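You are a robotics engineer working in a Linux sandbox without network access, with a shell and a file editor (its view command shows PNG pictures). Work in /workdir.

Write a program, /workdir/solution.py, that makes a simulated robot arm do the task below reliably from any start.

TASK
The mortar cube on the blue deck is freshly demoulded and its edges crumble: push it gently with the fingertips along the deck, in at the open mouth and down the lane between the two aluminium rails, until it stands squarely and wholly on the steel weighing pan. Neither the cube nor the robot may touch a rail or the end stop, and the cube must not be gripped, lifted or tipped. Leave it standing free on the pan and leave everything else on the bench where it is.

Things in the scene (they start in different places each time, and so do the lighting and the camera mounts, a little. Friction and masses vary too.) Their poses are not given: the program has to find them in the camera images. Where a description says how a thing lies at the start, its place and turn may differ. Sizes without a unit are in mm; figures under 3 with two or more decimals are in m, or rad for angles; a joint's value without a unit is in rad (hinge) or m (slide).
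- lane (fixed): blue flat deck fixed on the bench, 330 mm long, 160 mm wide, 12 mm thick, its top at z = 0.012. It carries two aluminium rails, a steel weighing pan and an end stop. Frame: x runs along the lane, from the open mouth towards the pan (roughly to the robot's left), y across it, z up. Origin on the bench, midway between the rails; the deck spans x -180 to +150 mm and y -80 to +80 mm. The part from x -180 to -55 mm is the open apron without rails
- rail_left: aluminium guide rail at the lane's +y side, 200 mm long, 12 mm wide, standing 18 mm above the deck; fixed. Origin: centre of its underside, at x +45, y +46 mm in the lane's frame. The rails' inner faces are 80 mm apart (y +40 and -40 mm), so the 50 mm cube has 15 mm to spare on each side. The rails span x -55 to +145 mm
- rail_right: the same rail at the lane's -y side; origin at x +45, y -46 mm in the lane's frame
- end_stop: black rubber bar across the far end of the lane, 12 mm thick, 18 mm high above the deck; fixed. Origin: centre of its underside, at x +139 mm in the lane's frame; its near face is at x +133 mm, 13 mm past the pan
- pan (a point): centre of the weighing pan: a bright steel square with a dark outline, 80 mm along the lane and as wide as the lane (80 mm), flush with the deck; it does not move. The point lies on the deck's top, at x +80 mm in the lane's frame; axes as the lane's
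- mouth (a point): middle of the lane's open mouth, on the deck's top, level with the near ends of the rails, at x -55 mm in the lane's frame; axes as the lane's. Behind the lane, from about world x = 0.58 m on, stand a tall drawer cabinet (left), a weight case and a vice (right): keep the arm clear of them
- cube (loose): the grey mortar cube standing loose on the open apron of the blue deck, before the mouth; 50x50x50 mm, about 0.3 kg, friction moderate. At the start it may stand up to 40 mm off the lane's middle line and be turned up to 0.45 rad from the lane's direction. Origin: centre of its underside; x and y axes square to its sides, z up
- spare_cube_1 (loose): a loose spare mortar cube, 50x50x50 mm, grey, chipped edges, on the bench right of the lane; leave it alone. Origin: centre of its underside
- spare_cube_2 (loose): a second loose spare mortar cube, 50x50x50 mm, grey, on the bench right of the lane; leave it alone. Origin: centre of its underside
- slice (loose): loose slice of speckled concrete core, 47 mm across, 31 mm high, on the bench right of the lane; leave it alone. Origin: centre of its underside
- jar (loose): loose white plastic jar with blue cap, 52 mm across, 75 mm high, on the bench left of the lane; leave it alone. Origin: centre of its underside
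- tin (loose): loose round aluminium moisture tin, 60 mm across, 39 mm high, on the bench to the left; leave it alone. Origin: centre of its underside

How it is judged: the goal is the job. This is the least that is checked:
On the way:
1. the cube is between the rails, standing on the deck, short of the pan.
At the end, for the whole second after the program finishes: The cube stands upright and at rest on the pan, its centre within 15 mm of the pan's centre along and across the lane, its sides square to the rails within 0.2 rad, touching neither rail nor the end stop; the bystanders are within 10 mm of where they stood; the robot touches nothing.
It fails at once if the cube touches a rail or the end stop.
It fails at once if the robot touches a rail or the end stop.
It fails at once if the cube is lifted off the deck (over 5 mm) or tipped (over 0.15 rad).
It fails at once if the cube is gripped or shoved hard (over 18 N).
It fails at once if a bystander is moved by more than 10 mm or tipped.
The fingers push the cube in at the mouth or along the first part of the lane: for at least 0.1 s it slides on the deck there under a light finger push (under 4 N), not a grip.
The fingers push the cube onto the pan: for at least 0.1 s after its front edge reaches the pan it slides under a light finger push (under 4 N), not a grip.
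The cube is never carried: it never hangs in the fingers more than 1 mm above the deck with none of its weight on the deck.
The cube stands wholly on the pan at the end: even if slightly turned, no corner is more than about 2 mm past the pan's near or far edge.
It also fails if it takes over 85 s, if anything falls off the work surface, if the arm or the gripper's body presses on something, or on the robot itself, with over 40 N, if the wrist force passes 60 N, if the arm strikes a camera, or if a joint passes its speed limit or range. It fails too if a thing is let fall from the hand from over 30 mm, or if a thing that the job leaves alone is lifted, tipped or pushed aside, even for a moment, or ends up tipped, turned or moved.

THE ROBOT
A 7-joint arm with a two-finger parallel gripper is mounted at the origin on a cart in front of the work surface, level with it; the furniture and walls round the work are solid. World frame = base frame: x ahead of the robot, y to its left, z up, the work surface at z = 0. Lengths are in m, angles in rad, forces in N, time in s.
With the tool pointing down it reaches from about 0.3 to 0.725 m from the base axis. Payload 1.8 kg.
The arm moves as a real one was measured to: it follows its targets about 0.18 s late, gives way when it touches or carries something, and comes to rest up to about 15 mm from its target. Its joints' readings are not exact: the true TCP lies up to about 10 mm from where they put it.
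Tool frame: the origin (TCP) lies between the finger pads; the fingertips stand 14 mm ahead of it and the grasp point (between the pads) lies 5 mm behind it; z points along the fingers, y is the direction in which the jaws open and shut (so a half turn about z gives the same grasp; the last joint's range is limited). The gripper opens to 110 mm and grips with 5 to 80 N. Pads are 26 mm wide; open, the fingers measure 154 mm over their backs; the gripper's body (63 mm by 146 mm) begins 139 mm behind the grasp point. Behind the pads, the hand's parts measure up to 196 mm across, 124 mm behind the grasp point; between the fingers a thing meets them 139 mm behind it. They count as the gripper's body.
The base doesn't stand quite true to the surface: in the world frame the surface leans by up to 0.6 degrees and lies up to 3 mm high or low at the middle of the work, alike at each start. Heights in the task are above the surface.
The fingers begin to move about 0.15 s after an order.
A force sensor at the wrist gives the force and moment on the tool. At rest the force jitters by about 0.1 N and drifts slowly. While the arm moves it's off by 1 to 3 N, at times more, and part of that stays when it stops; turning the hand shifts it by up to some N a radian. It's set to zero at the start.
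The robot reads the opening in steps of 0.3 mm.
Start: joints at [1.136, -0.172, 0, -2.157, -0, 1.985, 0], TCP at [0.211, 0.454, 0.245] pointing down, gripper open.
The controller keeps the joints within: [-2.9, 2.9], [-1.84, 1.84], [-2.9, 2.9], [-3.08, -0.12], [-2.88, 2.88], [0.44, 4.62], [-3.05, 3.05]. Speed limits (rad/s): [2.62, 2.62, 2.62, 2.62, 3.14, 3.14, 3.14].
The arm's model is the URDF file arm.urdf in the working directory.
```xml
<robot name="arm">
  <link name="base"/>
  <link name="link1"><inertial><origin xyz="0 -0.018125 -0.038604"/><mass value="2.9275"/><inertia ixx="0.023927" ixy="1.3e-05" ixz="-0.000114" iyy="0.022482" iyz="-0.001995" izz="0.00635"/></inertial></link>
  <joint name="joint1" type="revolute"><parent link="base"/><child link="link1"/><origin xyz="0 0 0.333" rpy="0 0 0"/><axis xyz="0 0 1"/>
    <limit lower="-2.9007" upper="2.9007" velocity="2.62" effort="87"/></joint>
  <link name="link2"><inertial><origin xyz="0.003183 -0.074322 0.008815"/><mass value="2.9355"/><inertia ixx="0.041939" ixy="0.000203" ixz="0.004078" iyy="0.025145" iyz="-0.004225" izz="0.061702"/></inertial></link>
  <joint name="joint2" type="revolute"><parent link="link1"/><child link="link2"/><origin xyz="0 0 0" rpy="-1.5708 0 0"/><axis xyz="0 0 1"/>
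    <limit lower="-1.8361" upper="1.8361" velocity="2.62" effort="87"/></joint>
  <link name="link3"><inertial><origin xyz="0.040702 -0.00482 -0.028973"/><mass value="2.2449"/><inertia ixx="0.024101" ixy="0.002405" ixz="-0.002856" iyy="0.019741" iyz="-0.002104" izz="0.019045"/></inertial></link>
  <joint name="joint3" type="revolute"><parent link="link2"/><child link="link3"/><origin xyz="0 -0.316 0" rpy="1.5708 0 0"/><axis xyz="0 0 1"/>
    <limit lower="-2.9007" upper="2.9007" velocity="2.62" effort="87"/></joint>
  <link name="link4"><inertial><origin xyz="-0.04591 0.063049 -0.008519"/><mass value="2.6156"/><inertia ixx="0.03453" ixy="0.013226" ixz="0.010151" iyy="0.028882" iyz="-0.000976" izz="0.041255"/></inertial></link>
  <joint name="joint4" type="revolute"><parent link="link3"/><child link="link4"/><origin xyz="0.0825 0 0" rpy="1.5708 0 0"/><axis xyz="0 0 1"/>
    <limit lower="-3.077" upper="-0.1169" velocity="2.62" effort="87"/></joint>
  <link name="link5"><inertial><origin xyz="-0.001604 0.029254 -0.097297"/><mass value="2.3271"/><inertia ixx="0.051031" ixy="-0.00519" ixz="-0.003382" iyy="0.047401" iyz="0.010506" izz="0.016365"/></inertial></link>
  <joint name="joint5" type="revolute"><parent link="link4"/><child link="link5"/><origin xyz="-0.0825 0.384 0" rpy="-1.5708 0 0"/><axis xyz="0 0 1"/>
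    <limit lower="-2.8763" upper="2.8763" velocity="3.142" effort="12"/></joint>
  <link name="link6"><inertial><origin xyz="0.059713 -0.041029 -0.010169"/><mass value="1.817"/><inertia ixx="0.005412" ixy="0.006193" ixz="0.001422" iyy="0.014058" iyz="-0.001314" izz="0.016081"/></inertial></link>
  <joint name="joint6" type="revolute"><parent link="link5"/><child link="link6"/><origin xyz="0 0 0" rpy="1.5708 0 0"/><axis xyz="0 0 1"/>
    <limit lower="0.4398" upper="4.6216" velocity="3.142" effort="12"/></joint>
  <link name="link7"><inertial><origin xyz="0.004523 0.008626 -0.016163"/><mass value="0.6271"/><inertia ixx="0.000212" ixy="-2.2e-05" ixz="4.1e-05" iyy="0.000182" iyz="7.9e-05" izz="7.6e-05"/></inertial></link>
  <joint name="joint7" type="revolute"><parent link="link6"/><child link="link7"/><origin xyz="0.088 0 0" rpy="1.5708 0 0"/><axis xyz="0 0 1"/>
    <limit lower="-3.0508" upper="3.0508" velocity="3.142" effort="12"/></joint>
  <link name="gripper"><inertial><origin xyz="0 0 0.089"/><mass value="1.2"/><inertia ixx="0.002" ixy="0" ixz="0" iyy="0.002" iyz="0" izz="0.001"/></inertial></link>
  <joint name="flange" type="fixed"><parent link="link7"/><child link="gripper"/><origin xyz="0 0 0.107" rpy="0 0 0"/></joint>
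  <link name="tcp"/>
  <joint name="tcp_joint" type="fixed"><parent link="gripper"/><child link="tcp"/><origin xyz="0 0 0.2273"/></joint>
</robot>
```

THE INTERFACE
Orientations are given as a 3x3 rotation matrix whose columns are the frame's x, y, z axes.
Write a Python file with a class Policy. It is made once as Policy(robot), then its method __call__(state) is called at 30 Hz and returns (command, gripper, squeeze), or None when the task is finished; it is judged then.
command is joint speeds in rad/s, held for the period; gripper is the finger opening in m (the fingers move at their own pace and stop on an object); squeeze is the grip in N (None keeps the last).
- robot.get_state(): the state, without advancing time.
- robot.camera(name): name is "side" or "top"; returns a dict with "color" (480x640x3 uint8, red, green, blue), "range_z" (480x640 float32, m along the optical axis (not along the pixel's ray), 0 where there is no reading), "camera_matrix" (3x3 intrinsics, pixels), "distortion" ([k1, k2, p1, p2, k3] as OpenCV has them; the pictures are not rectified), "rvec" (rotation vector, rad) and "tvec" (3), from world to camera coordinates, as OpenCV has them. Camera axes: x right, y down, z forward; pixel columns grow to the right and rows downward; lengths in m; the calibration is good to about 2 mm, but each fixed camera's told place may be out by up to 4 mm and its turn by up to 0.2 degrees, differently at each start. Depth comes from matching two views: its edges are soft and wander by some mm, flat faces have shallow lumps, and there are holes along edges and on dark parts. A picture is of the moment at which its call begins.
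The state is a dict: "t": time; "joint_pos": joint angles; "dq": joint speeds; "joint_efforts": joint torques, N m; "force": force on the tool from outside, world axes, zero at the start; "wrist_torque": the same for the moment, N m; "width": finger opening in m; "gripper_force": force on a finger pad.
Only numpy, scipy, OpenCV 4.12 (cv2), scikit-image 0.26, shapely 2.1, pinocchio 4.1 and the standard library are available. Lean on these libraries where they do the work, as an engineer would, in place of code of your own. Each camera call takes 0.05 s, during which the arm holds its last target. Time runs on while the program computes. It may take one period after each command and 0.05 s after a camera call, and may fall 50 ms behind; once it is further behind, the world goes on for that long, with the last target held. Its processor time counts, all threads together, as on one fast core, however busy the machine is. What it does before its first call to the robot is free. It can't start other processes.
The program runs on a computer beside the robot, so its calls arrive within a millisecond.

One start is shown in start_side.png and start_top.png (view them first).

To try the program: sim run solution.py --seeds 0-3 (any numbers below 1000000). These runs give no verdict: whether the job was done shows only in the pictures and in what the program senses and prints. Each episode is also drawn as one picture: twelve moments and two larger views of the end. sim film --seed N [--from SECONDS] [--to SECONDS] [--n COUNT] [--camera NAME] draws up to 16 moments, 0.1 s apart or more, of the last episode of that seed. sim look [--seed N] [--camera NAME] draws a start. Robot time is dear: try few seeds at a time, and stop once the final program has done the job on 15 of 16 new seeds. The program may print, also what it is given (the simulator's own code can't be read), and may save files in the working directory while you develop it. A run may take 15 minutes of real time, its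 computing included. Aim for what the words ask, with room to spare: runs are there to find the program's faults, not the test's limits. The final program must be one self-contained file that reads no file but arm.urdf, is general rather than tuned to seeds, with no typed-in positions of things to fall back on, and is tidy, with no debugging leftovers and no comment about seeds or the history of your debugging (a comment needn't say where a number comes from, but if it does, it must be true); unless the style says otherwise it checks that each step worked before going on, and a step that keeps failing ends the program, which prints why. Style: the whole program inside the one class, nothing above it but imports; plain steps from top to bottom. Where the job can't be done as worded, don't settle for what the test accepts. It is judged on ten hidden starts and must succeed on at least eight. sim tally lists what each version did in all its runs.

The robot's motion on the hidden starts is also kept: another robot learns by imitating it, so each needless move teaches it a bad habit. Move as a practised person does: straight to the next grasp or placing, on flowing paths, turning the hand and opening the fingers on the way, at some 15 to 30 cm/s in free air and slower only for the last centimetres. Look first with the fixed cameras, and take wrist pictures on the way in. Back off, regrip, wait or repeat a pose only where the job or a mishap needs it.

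View /workdir/start_side.png

View /workdir/start_top.png

```bash
cd /workdir; ls -la; sim --help; cat arm.urdf | head -5; nproc
```

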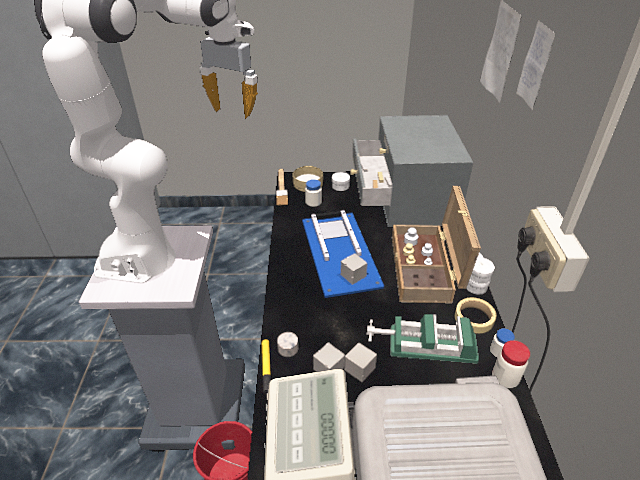

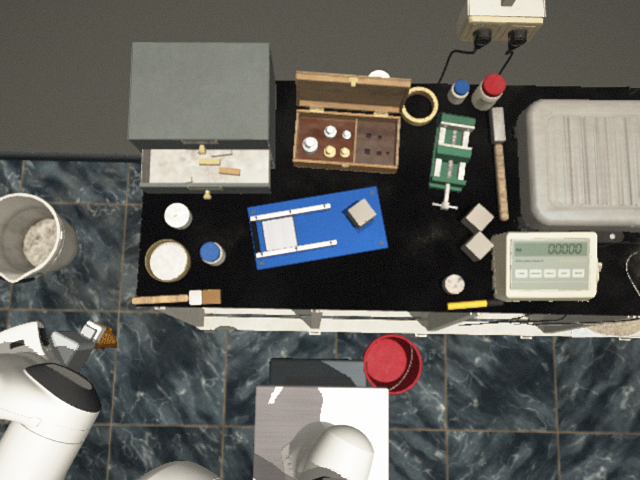

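```text
total 1056
drwxr-xr-x  3 agent agent   4096 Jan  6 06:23 .
drwxr-xr-x 23 root  root    4096 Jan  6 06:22 ..
-rw-r--r--  1 agent agent   3548 Jan  1  1970 arm.urdf
drwxr-xr-x  2 agent agent   4096 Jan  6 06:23 pics
-rw-r--r--  1 agent agent 539910 Jan  1  1970 start_side.png
-rw-r--r--  1 agent agent 521059 Jan  1  1970 start_top.png
usage: sim [-h] {run,look,film,tally} ...

positional arguments:
  {run,look,film,tally}

options:
  -h, --help            show this help message and exit
<robot name="arm">
  <link name="base"/>
  <link name="link1"><inertial><origin xyz="0 -0.018125 -0.038604"/><mass value="2.9275"/><inertia ixx="0.023927" ixy="1.3e-05" ixz="-0.000114" iyy="0.022482" iyz="-0.001995" izz="0.00635"/></inertial></link>
  <joint name="joint1" type="revolute"><parent link="base"/><child link="link1"/><origin xyz="0 0 0.333" rpy="0 0 0"/><axis xyz="0 0 1"/>
    <limit lower="-2.9007" upper="2.9007" velocity="2.62" effort="87"/></joint>
4
```

```bash
cd /workdir; sim run --help; sim look --help; sim film --help; mkdir -p dev data; cat > dev/probe.py <<'E'
import numpy as np, pickle, os, time
class Policy:
    def __init__(s, robot):
        s.r=robot
    def __call__(s, st):
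        d={'state':st}
        for k in range(2):
            for c in('top','side'): d[c+str(k)]=s.r.camera(c)
        n=len(os.listdir('data'))
        pickle.dump(d,open(f'data/s{n}.pkl','wb'))
        print(n,st)
        return None
E
sim run dev/probe.py --seeds 0-5; ls data pics
```

```text
usage: sim run [-h] [--seeds SEEDS] [--film] program

positional arguments:
  program

options:
  -h, --help     show this help message and exit
  --seeds SEEDS
  --film
usage: sim look [-h] [--seed SEED] [--camera CAMERA]

options:
  -h, --help       show this help message and exit
  --seed SEED
  --camera CAMERA
usage: sim film [-h] [--seed SEED] [--from START] [--to STOP] [--n N]
                [--camera CAMERA]

options:
  -h, --help       show this help message and exit
  --seed SEED
  --from START
  --to STOP
  --n N
  --camera CAMERA
seed 0: ran (1.5 s)
  peaks (forces smoothed over 0.04 s; joint_speed as a share of its limit): {'wrist_N': 0.05, 'joint_speed': 0.0}
  printed:
    0 {'t': 0.0, 'joint_pos': array([ 1.13594974e+00, -1.72709100e-01,  2.41408237e-06, -2.15578007e+00,
           -1.25813136e-08,  1.98476757e+00,  1.97824681e-05]), 'dq': array([-8.30823983e-04, -1.66169309e-04, -6.96499979e-04, -1.18291308e-05,
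            2.91705275e-04,  8.65111094e-04,  1.94150160e-04]), 'joint_efforts': array([ -0.07304848, -26.69285286,  -0.13995795,  24.94290849,
             0.75779536,   2.63578273,   0.26345265]), 'force': array([0., 0., 0.]), 'wrist_torque': array([-0.00156379, -0.00101152, -0.00235219]), 'gripper_force': 0.0, 'width': 0.11049999999999999}
seed 1: ran (1.5 s)
  peaks (forces smoothed over 0.04 s; joint_speed as a share of its limit): {'wrist_N': 0.05, 'joint_speed': 0.0}
  printed:
    1 {'t': 0.0, 'joint_pos': array([ 1.13596246e+00, -1.72697447e-01, -1.53176537e-05, -2.15579273e+00,
            3.57915651e-06,  1.98480120e+00, -5.34900436e-06]), 'dq': array([-7.35462253e-04,  7.60153406e-05,  5.47678997e-04,  5.52326185e-04,
            3.73564427e-04,  3.70109268e-04,  3.80981171e-04]), 'joint_efforts': array([ -0.06322537, -26.61975954,  -0.10481932,  25.02991793,
             0.82290598,   2.66385569,   0.26230821]), 'force': array([0., 0., 0.]), 'wrist_torque': array([ 0.00232116, -0.00531071,  0.00157123]), 'gripper_force': 0.0, 'width': 0.11049999999999999}
seed 2: ran (1.5 s)
  peaks (forces smoothed over 0.04 s; joint_speed as a share of its limit): {'wrist_N': 0.05, 'joint_speed': 0.0}
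  printed:
    3 {'t': 0.0, 'joint_pos': array([ 1.13597957e+00, -1.72697012e-01, -7.14009291e-06, -2.15578125e+00,
           -1.02540986e-05,  1.98481140e+00,  3.12456185e-06]), 'dq': array([ 2.27821677e-04,  3.36206430e-04,  2.34389153e-04, -4.87250761e-04,
            2.93061358e-04,  3.73635652e-05,  1.79398187e-04]), 'joint_efforts': array([ -0.07436712, -26.68685092,  -0.21406309,  24.94211122,
             0.77782006,   2.64074347,   0.18439065]), 'force': array([0., 0., 0.]), 'wrist_torque': array([ 0.00058458,  0.00304978, -0.00166102]), 'gripper_force': 0.0, 'width': 0.11049999999999999}
seed 3: ran (1.5 s)
  peaks (forces smoothed over 0.04 s; joint_speed as a share of its limit): {'wrist_N': 0.05, 'joint_speed': 0.0}
  printed:
    2 {'t': 0.0, 'joint_pos': array([ 1.13596724e+00, -1.72699300e-01, -1.98394289e-05, -2.15578270e+00,
            2.06917523e-05,  1.98479450e+00,  7.13385883e-06]), 'dq': array([-1.12580015e-04,  4.64911603e-04, -2.85112348e-04, -3.35414889e-04,
           -2.28816554e-05, -5.21682315e-04,  9.43557115e-05]), 'joint_efforts': array([-1.58328979e-04, -2.66556375e+01, -1.75901866e-01,  2.48753585e+01,
            7.75919767e-01,  2.68316868e+00,  2.77563099e-01]), 'force': array([0., 0., 0.]), 'wrist_torque': array([-0.00154483, -0.0021476 , -0.00328405]), 'gripper_force': 0.0, 'width': 0.11049999999999999}
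seed 4: ran (1.5 s)
  peaks (forces smoothed over 0.04 s; joint_speed as a share of its limit): {'wrist_N': 0.05, 'joint_speed': 0.0}
  printed:
    4 {'t': 0.0, 'joint_pos': array([ 1.13596545e+00, -1.72696912e-01, -1.07304986e-05, -2.15577250e+00,
            6.23143093e-06,  1.98479363e+00, -2.04576926e-05]), 'dq': array([-3.67244503e-04, -1.85680803e-04, -4.55804703e-04,  1.41970638e-04,
            2.27229217e-04, -2.55524670e-04,  9.26648842e-05]), 'joint_efforts': array([ -0.0481363 , -26.7460057 ,  -0.20261254,  24.95551568,
             0.7426687 ,   2.73696936,   0.1666838 ]), 'force': array([0., 0., 0.]), 'wrist_torque': array([ 0.00609986, -0.00438117,  0.00655055]), 'gripper_force': 0.0, 'width': 0.11049999999999999}
seed 5: ran (1.5 s)
  peaks (forces smoothed over 0.04 s; joint_speed as a share of its limit): {'wrist_N': 0.05, 'joint_speed': 0.0}
  printed:
    5 {'t': 0.0, 'joint_pos': array([ 1.13596820e+00, -1.72710394e-01, -1.40365873e-05, -2.15580209e+00,
            8.64678472e-06,  1.98477766e+00, -2.43086823e-05]), 'dq': array([-4.98555567e-04, -4.74155742e-04,  4.18876583e-05, -2.19950293e-05,
            2.64567997e-04, -9.47377211e-04, -2.85430219e-04]), 'joint_efforts': array([-1.76492569e-02, -2.67637588e+01, -1.35621343e-01,  2.48417141e+01,
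            7.29478837e-01,  2.62259086e+00,  2.93280937e-01]), 'force': array([0., 0., 0.]), 'wrist_torque': array([-0.00051551,  0.00137985,  0.00221192]), 'gripper_force': 0.0, 'width': 0.11049999999999999}
6 run
data:
s0.pkl
s1.pkl
s2.pkl
s3.pkl
s4.pkl
s5.pkl

pics:
```

```bash
cd /workdir; cat > dev/look.py <<'E'
import numpy as np, pickle, cv2
np.set_printoptions(precision=4,suppress=True)
rows=[]
for n in range(6):
    d=pickle.load(open(f'data/s{n}.pkl','rb'))
    row=[]
    for c in('top0','side0'):
        im=d[c]; R=cv2.Rodrigues(np.array(im['rvec']))[0]
        print(n,c,im['camera_matrix'].ravel(),im['distortion'],-R.T@im['tvec'],R[2])
        x,y=(230,160) if c=='top0' else (260,190)
        row.append(cv2.resize(im['color'][y:y+130,x:x+180,::-1],None,fx=3,fy=3,interpolation=cv2.INTER_CUBIC))
        z=im['range_z'][y:y+130,x:x+180]
        v,u=np.mgrid[y:y+130,x:x+180]
        p=cv2.undistortPoints(np.stack([u,v],-1).reshape(-1,1,2).astype(float),im['camera_matrix'],np.array(im['distortion'])).reshape(130,180,2)
        P=(np.dstack([p*z[...,None],z])-im['tvec'])@R
        h=cv2.applyColorMap(np.clip((P[...,2]+.005)/.08*255,0,255).astype('u1'),cv2.COLORMAP_TURBO);h[z==0]=0
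        row.append(cv2.resize(h,None,fx=3,fy=3,interpolation=cv2.INTER_NEAREST))
    rows.append(np.hstack(row))
cv2.imwrite('pics/a.png',np.vstack(rows[:3]));cv2.imwrite('pics/b.png',np.vstack(rows[3:]))
E
python3 dev/look.py
```

View /workdir/pics/a.png

View /workdir/pics/b.png

```text
0 top0 [545.9563   0.     317.9007   0.     545.9563 245.113    0.       0.
   1.    ] [0.0085 0.     0.     0.     0.    ] [0.3283 0.0402 1.3435] [ 0.1369 -0.0067 -0.9906]
0 side0 [480.4662   0.     321.101    0.     480.4662 239.2891   0.       0.
   1.    ] [-0.0444  0.      0.      0.      0.    ] [ 0.4369 -0.9862  0.8928] [ 0.0407  0.759  -0.6499]
1 top0 [545.9563   0.     317.9007   0.     545.9563 245.113    0.       0.
   1.    ] [0.0085 0.     0.     0.     0.    ] [0.3305 0.0287 1.3406] [ 0.1123 -0.013  -0.9936]
1 side0 [480.4662   0.     321.101    0.     480.4662 239.2891   0.       0.
   1.    ] [-0.0444  0.      0.      0.      0.    ] [ 0.4544 -0.9809  0.9157] [ 0.0274  0.7398 -0.6722]
2 top0 [545.9563   0.     317.9007   0.     545.9563 245.113    0.       0.
   1.    ] [0.0085 0.     0.     0.     0.    ] [0.3306 0.0217 1.3627] [ 0.1197 -0.0014 -0.9928]
2 side0 [480.4662   0.     321.101    0.     480.4662 239.2891   0.       0.
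   1.    ] [-0.0444  0.      0.      0.      0.    ] [ 0.4365 -0.9906  0.9069] [ 0.0503  0.755  -0.6538]
3 top0 [545.9563   0.     317.9007   0.     545.9563 245.113    0.       0.
   1.    ] [0.0085 0.     0.     0.     0.    ] [0.3151 0.0223 1.3674] [ 0.132  -0.0028 -0.9912]
3 side0 [480.4662   0.     321.101    0.     480.4662 239.2891   0.       0.
   1.    ] [-0.0444  0.      0.      0.      0.    ] [ 0.459  -0.9872  0.9104] [ 0.0368  0.7647 -0.6433]
4 top0 [545.9563   0.     317.9007   0.     545.9563 245.113    0.       0.
   1.    ] [0.0085 0.     0.     0.     0.    ] [0.3323 0.0272 1.3381] [ 0.1387 -0.0141 -0.9902]
4 side0 [480.4662   0.     321.101    0.     480.4662 239.2891   0.       0.
   1.    ] [-0.0444  0.      0.      0.      0.    ] [ 0.4436 -0.9789  0.9162] [ 0.0477  0.7499 -0.6599]
5 top0 [545.9563   0.     317.9007   0.     545.9563 245.113    0.       0.
   1.    ] [0.0085 0.     0.     0.     0.    ] [0.3061 0.0279 1.3676] [ 0.1439 -0.009  -0.9895]
5 side0 [480.4662   0.     321.101    0.     480.4662 239.2891   0.       0.
   1.    ] [-0.0444  0.      0.      0.      0.    ] [ 0.4665 -0.991   0.9005] [ 0.0175  0.765  -0.6438]
```

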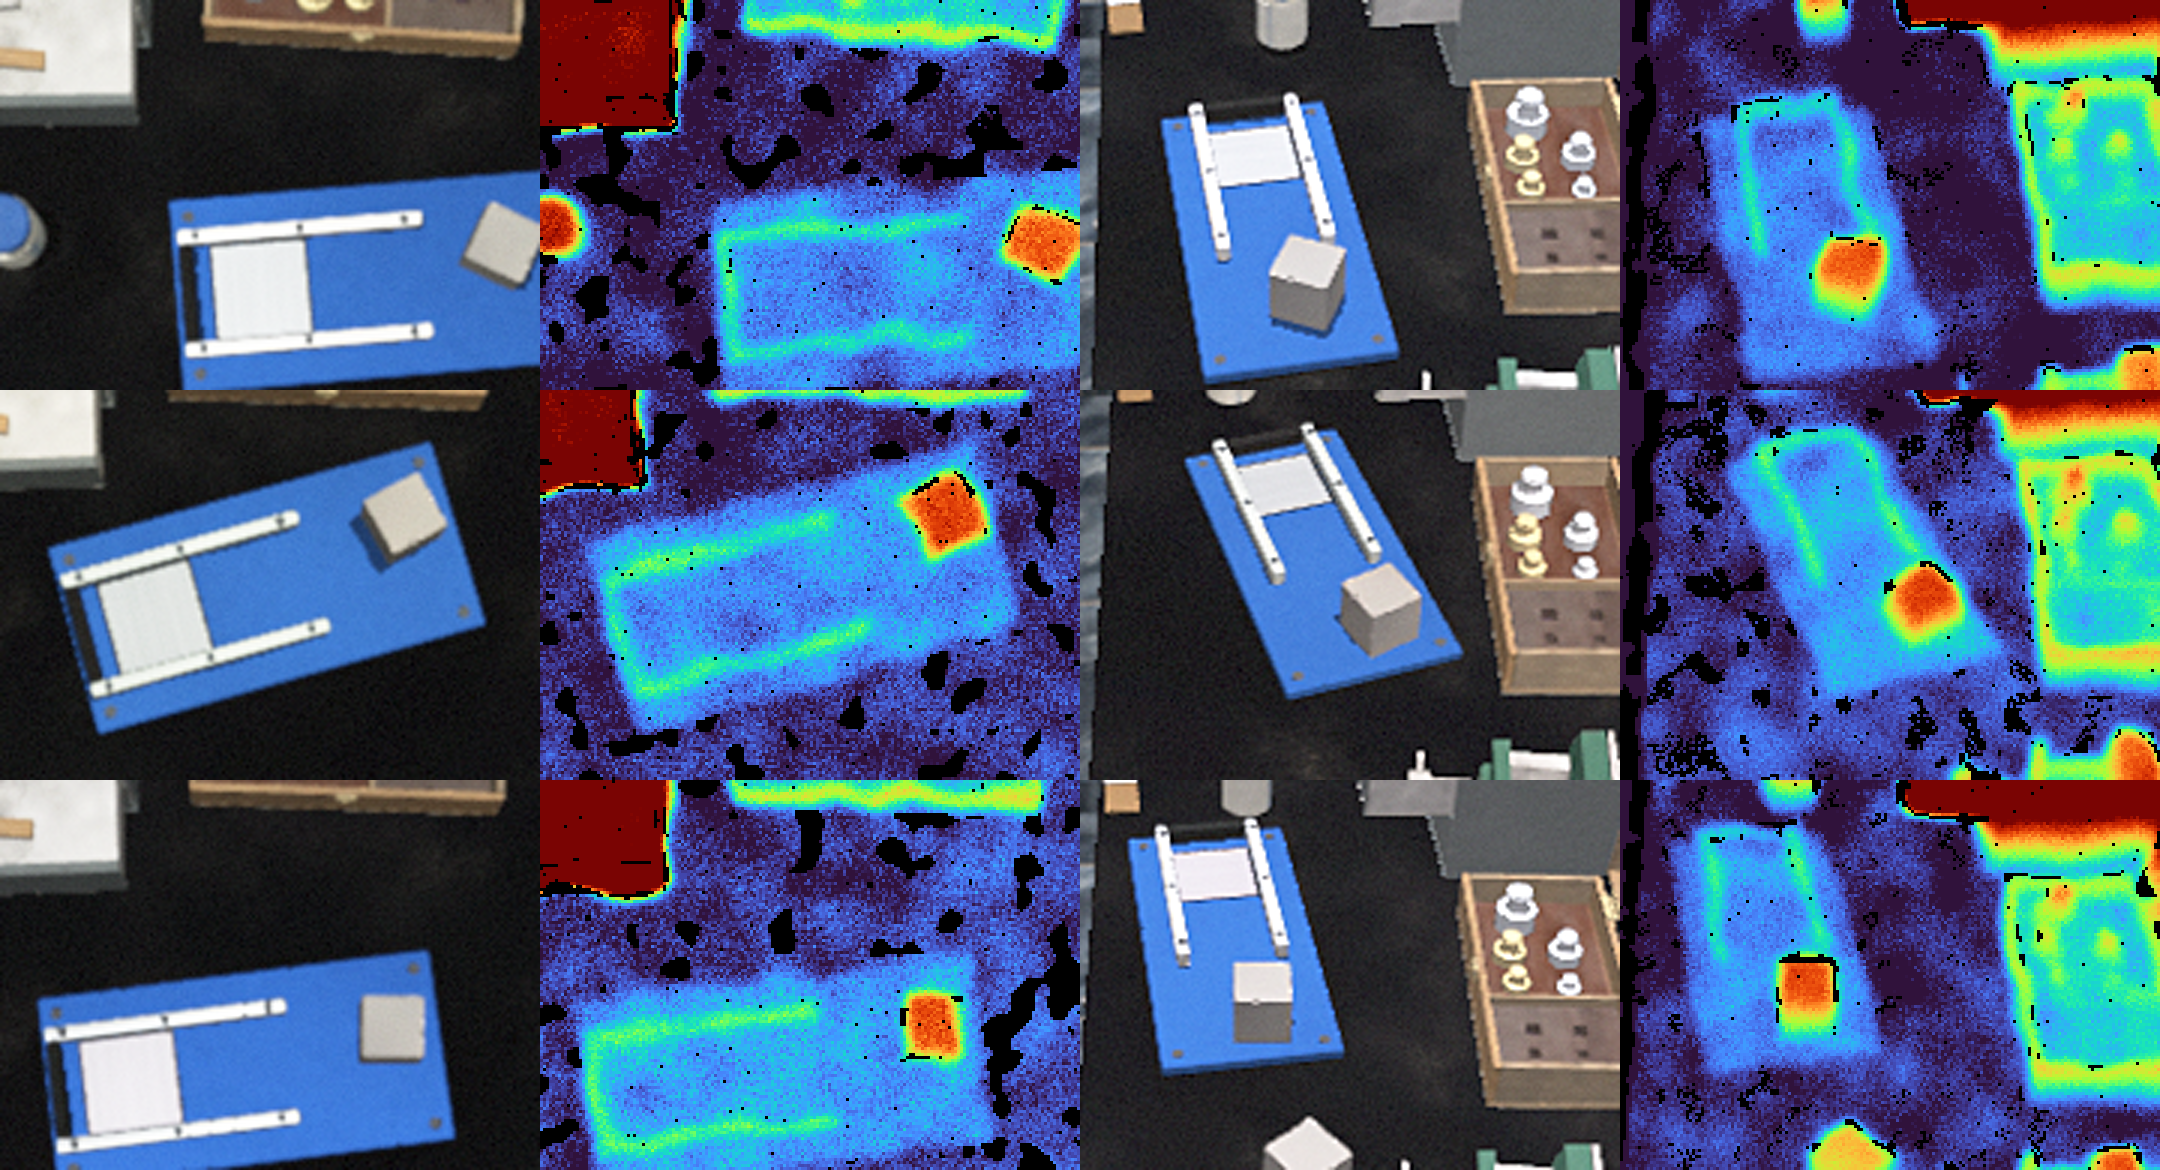

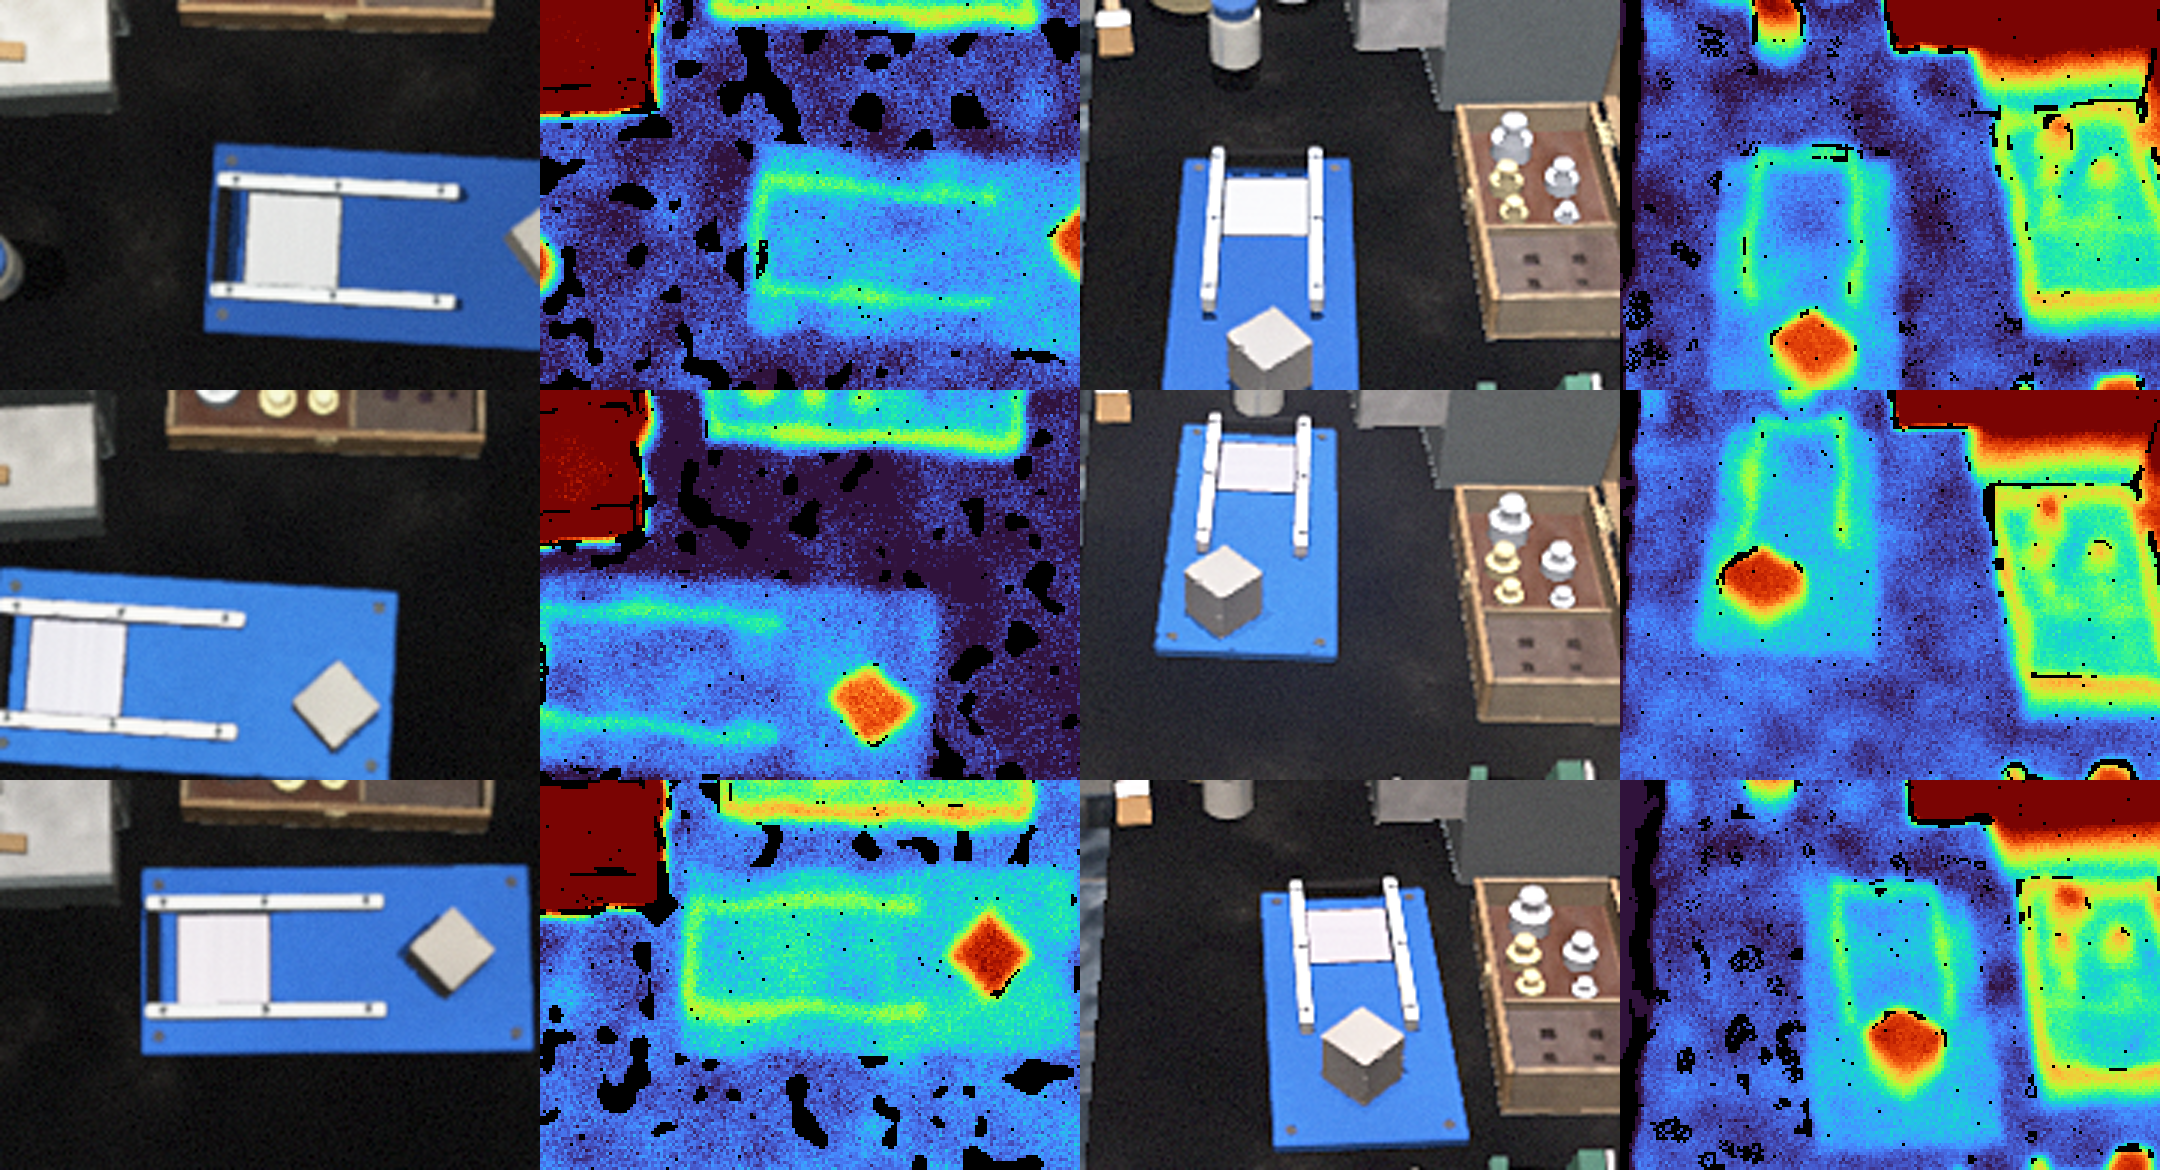

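```bash
cd /workdir; cat > dev/vis.py <<'E'
import numpy as np, cv2, itertools
from scipy import ndimage
from scipy.spatial.transform import Rotation as Rot
class V:
    def box(s,x,y,z): return np.array(list(itertools.product(x,y,z)),float)
    def turn(s,a): 
        c,n=np.cos(a),np.sin(a); return np.array([[c,-n,0],[n,c,0],[0,0,1]])
    def view(s,im):
        c=im['color'].astype(np.float32)
        R=cv2.Rodrigues(np.array(im['rvec'],float))[0]
        return dict(K=np.array(im['camera_matrix']),dist=np.array(im['distortion'],float),R=R,t=np.array(im['tvec'],float),warm=c[...,0]-c[...,2],z=im['range_z'],color=im['color'])
    def project(s,v,P):
        C=P@v['R'].T+v['t']; p=C[:,:2]/C[:,2:]
        p=p*(1+v['dist'][0]*(p**2).sum(1,keepdims=True))
        return p*v['K'][[0,1],[0,1]]+v['K'][:2,2]
    def rays(s,v,px):
        p=cv2.undistortPoints(px.astype(float).reshape(-1,1,2),v['K'],v['dist'])[:,0]
        return np.c_[p,np.ones(len(p))]@v['R'], -v['t']@v['R']
    def cloud(s,v,mask):
        r,c=np.nonzero(mask&(v['z']>0)); d,o=s.rays(v,np.c_[c,r]); return o+d*v['z'][r,c,None]
    def outline(s,v,corners,place):
        px=s.project(v,place(corners)); h=cv2.convexHull(px.astype('f4'),returnPoints=False)[:,0]
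        P,N=[],[]
        for a,b in zip(h,np.roll(h,-1)):
            d=px[b]-px[a]; L=np.hypot(*d)
            if L<4: continue
            f=np.linspace(1.5/L,1-1.5/L,int(L/1.5))[:,None]
            P.append(corners[a]+f*(corners[b]-corners[a])); N.append(np.tile([d[1]/L,-d[0]/L],(len(f),1)))
        return np.vstack(P),np.vstack(N)
    def edges(s,v,px,N,kind,reach):
        o=np.arange(-reach-2,reach+2.01,.5)
        g=px[:,None]+o[:,None]*N[:,None]
        w=ndimage.map_coordinates(v['warm'],[g[...,1],g[...,0]],order=1)
        ins,out=w[:,:-8],w[:,8:]
        step=w[:,2:-6]-w[:,6:-2]
        if kind=='blue': ok=(ins<-30)&(out>-25); step=-step
        elif kind=='grey': ok=(abs(ins)<35)&(out<-30)
        else: ok=(ins>35)&(out<30)
        k=np.argmax(step*ok,1); i=np.arange(len(k))
        good=ok[i,k]&(step[i,k]>20)
        win=w[i[:,None],k[:,None]+np.arange(9)]
        d=np.diff(win,axis=1)*(1 if kind=='blue' else -1); d=np.clip(d,0,None)**2+1e-9
        off=o[k]+(d@(np.arange(8)*.5+.25))/d.sum(1)
        return px+off[:,None]*N,good
    def fit(s,views,bodies,place,x0,sig,reaches=(4,2,2),dbg=None):
        x=np.array(x0,float); sig=np.array(sig,float)
        for reach in reaches:
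            obs=[]
            for v in views:
                for corners,kind in bodies:
                    P,N=s.outline(v,corners,lambda c:place(x,c))
                    e,g=s.edges(v,s.project(v,place(x,P)),N,kind,reach)
                    obs.append((v,P[g],N[g],e[g]))
            res=lambda x:np.concatenate([((s.project(v,place(x,P))-e)*N).sum(1) for v,P,N,e in obs])
            r=res(x); J=np.stack([(res(x+1e-5*u)-r)/1e-5 for u in np.eye(len(x))],1)
            dx=np.zeros(len(x))
            for sc in (reach,1,.5,.5):
                w=1/(1+((r+J@dx)/sc)**2)
                H=J.T@(J*w[:,None])+np.diag(sig**-2)
                dx=-np.linalg.solve(H,J.T@(w*r)+(x-x0)/sig**2)
            x+=dx
        if dbg is not None: dbg.extend(obs)
        r=res(x)
        return x,np.linalg.inv(H),(abs(r)<1).sum(),len(r),np.median(abs(r)) if len(r) else 9
    def lane(s,top,side):
        c=top['color'].astype(int)
        m=((c[...,2]-c[...,0]>45)&(c[...,2]>1.6*c[...,0]))
        r,cc=np.nonzero(m&(top['z']>0)); P=s.cloud(top,m); k=abs(P[:,2]-.012)<.025
        m=np.zeros(m.shape,'u1'); m[r[k],cc[k]]=1
        n,lab,st,_=cv2.connectedComponentsWithStats(cv2.dilate(m,np.ones((5,5))))
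        r,cc=np.nonzero((lab==1+np.argmax(st[1:,4]))&(m>0))
        d,o=s.rays(top,np.c_[cc,r]); P=(o+d*((.012-o[2])/d[:,2:]))[:,:2]
        mid,size,a=cv2.minAreaRect(P.astype('f4')); a=np.radians(a)+(np.pi/2 if size[0]<size[1] else 0)
        u=np.array([np.cos(a),np.sin(a)])
        if u[1]<0: u=-u
        org=mid+.015*u; x0=np.array([*org,0,0,0,np.arctan2(u[1],u[0])])
        bodies=[(s.box((-.18,.15),(-.08,.08),(0,.012)),'blue')]+[(s.box((-.055,.145),(y-.006,y+.006),(.012,.03)),'grey') for y in(-.046,.046)]
        rot=lambda x:Rot.from_euler('xyz',x[3:]).as_matrix()
        place=lambda x,P:P@rot(x).T+x[:3]
        out=[]
        for v in(top,side):
            x,C,n,m,e=s.fit([v],bodies,place,x0,[.02,.02,.003,.005,.005,.1],(7,4,2,2))
            print('lane',x,n,m,round(e,2),size)
            v['t']=v['R']@x[:3]+v['t']; v['R']=v['R']@rot(x); out.append(x)
        return out
    def cubeplace(s,x,P): return P@s.turn(x[2]).T+[x[0],x[1],0]
    def cube(s,top,side):
        px=s.project(top,s.box((-.2,-.04),(-.1,.1),(0,.07)))
        m=np.zeros((480,640),'u1'); cv2.fillConvexPoly(m,cv2.convexHull(px.astype('i4')),1)
        P=s.cloud(top,m>0); P=P[(abs(P[:,2]-.062)<.012)&(abs(P[:,1])<.085)&(P[:,0]>-.185)&(P[:,0]<-.05)]
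        c=np.median(P[:,:2],0); B=[(s.box((-.025,.025),(-.025,.025),(.012,.062)),'grey')]
        f=[s.fit([top,side],B,s.cubeplace,[*c,a],[.01,.01,.5]) for a in np.arange(-3,3)*np.pi/12]
        b=max(f,key=lambda f:f[2]); print('cube',c,b[0],b[2:])
        for v in(top,side):
            r=s.fit([v],B,s.cubeplace,b[0],[.01,.01,.5]); print('   ',r[0],np.sqrt(np.diag(r[1])),r[2:])
        return b[0]
if __name__=='__main__':
    import pickle,time
    np.set_printoptions(precision=4,suppress=True)
    s=V()
    for n in range(6):
        d=pickle.load(open(f'data/s{n}.pkl','rb')); t=time.time()
        top,side=s.view(d['top0']),s.view(d['side0'])
        s.lane(top,side); s.cube(top,side); print(time.time()-t)
E
python3 dev/vis.py
```

```text
lane [ 0.4922 -0.0453  0.0005  0.0021 -0.      1.658 ] 444 444 0.11 (0.16155999898910522, 0.3313377797603607)
lane [ 0.488  -0.0414 -0.0026  0.001   0.0055  1.6593] 272 290 0.14 (0.16155999898910522, 0.3313377797603607)
cube [-0.1146 -0.0167] [-0.1172 -0.0158 -0.5155] (np.int64(119), 119, np.float64(0.18481730418840853))
    [-0.1169 -0.0155 -0.5271] [0.0005 0.0005 0.0256] (np.int64(58), 58, np.float64(0.1749666859141179))
    [-0.1176 -0.0162 -0.4981] [0.0007 0.0005 0.027 ] (np.int64(61), 61, np.float64(0.16329506341619643))
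0.279355525970459
lane [ 0.5272  0.024  -0.0019  0.0015 -0.0001  1.8298] 442 442 0.14 (0.16141147911548615, 0.3306567072868347)
lane [ 0.5326  0.0243 -0.0075  0.0022  0.0053  1.8296] 266 286 0.19 (0.16141147911548615, 0.3306567072868347)
cube [-0.1364 -0.0184] [-0.1362 -0.0192 -1.3261] (np.int64(117), 118, np.float64(0.25745564546200495))
    [-0.1357 -0.0191 -1.3422] [0.0005 0.0005 0.0258] (np.int64(57), 57, np.float64(0.0942999473441829))
    [-0.1373 -0.0191 -1.3512] [0.0007 0.0005 0.0371] (np.int64(60), 60, np.float64(0.10745002724403235))
0.22232294082641602
lane [ 0.4658  0.052  -0.0004  0.0012 -0.0004  1.6847] 439 439 0.08 (0.16175627708435059, 0.3312514126300812)
lane [ 0.468   0.0564 -0.0043  0.0003  0.0083  1.6811] 242 264 0.15 (0.16175627708435059, 0.3312514126300812)
cube [-0.137 -0.015] [-0.1379 -0.0135 -0.1382] (np.int64(110), 110, np.float64(0.15520267341115257))
    [-0.1375 -0.0136 -0.1347] [0.0005 0.0005 0.0263] (np.int64(52), 52, np.float64(0.08117421860186014))
    [-0.1393 -0.0134 -0.1376] [0.0008 0.0005 0.0222] (np.int64(58), 58, np.float64(0.06359595403009013))
0.24503231048583984
lane [ 0.5019 -0.0845  0.0001  0.0017  0.0006  1.4866] 432 435 0.12 (0.3306378424167633, 0.1612486094236374)
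lane [ 0.4998 -0.0807 -0.     -0.0006  0.0039  1.4896] 287 297 0.13 (0.3306378424167633, 0.1612486094236374)
cube [-0.1259 -0.0047] [-0.1303 -0.0076  0.6675] (np.int64(120), 121, np.float64(0.1475877984233723))
    [-0.1304 -0.0075  0.681 ] [0.0005 0.0005 0.0248] (np.int64(56), 56, np.float64(0.15361022974184196))
    [-0.1302 -0.0076  0.6699] [0.0006 0.0005 0.0325] (np.int64(63), 64, np.float64(0.13245244771600184))
0.2353653907775879
lane [ 0.4985  0.0837 -0.0036  0.002  -0.0006  1.4794] 445 445 0.12 (0.32985928654670715, 0.1610969603061676)
lane [0.5005 0.0829 0.0001 0.0004 0.0085 1.4856] 240 258 0.21 (0.32985928654670715, 0.1610969603061676)
cube [-0.1278  0.0231] [-0.1334  0.0223  0.7698] (np.int64(114), 114, np.float64(0.43538093056818805))
    [-0.1325  0.0219  0.7826] [0.0005 0.0005 0.0278] (np.int64(54), 54, np.float64(0.2188702763903087))
    [-0.1361  0.0225  0.7769] [0.0008 0.0006 0.0419] (np.int64(59), 59, np.float64(0.1907760744098052))
0.22704768180847168
lane [ 0.5703 -0.0308 -0.005   0.0016  0.0004  1.563 ] 430 430 0.16 (0.32873964309692383, 0.16097353398799896)
lane [ 0.5685 -0.0261  0.0004  0.0004  0.0091  1.5646] 270 288 0.22 (0.32873964309692383, 0.16097353398799896)
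cube [-0.103  0.008] [-0.108   0.0021 -0.8233] (np.int64(117), 118, np.float64(0.5250725570119268))
    [-0.107   0.0023 -0.8353] [0.0005 0.0005 0.0269] (np.int64(56), 56, np.float64(0.16748133266988546))
    [-0.111   0.0021 -0.8217] [0.0007 0.0005 0.0375] (np.int64(62), 62, np.float64(0.20883602965168496))
0.2242875099182129
```

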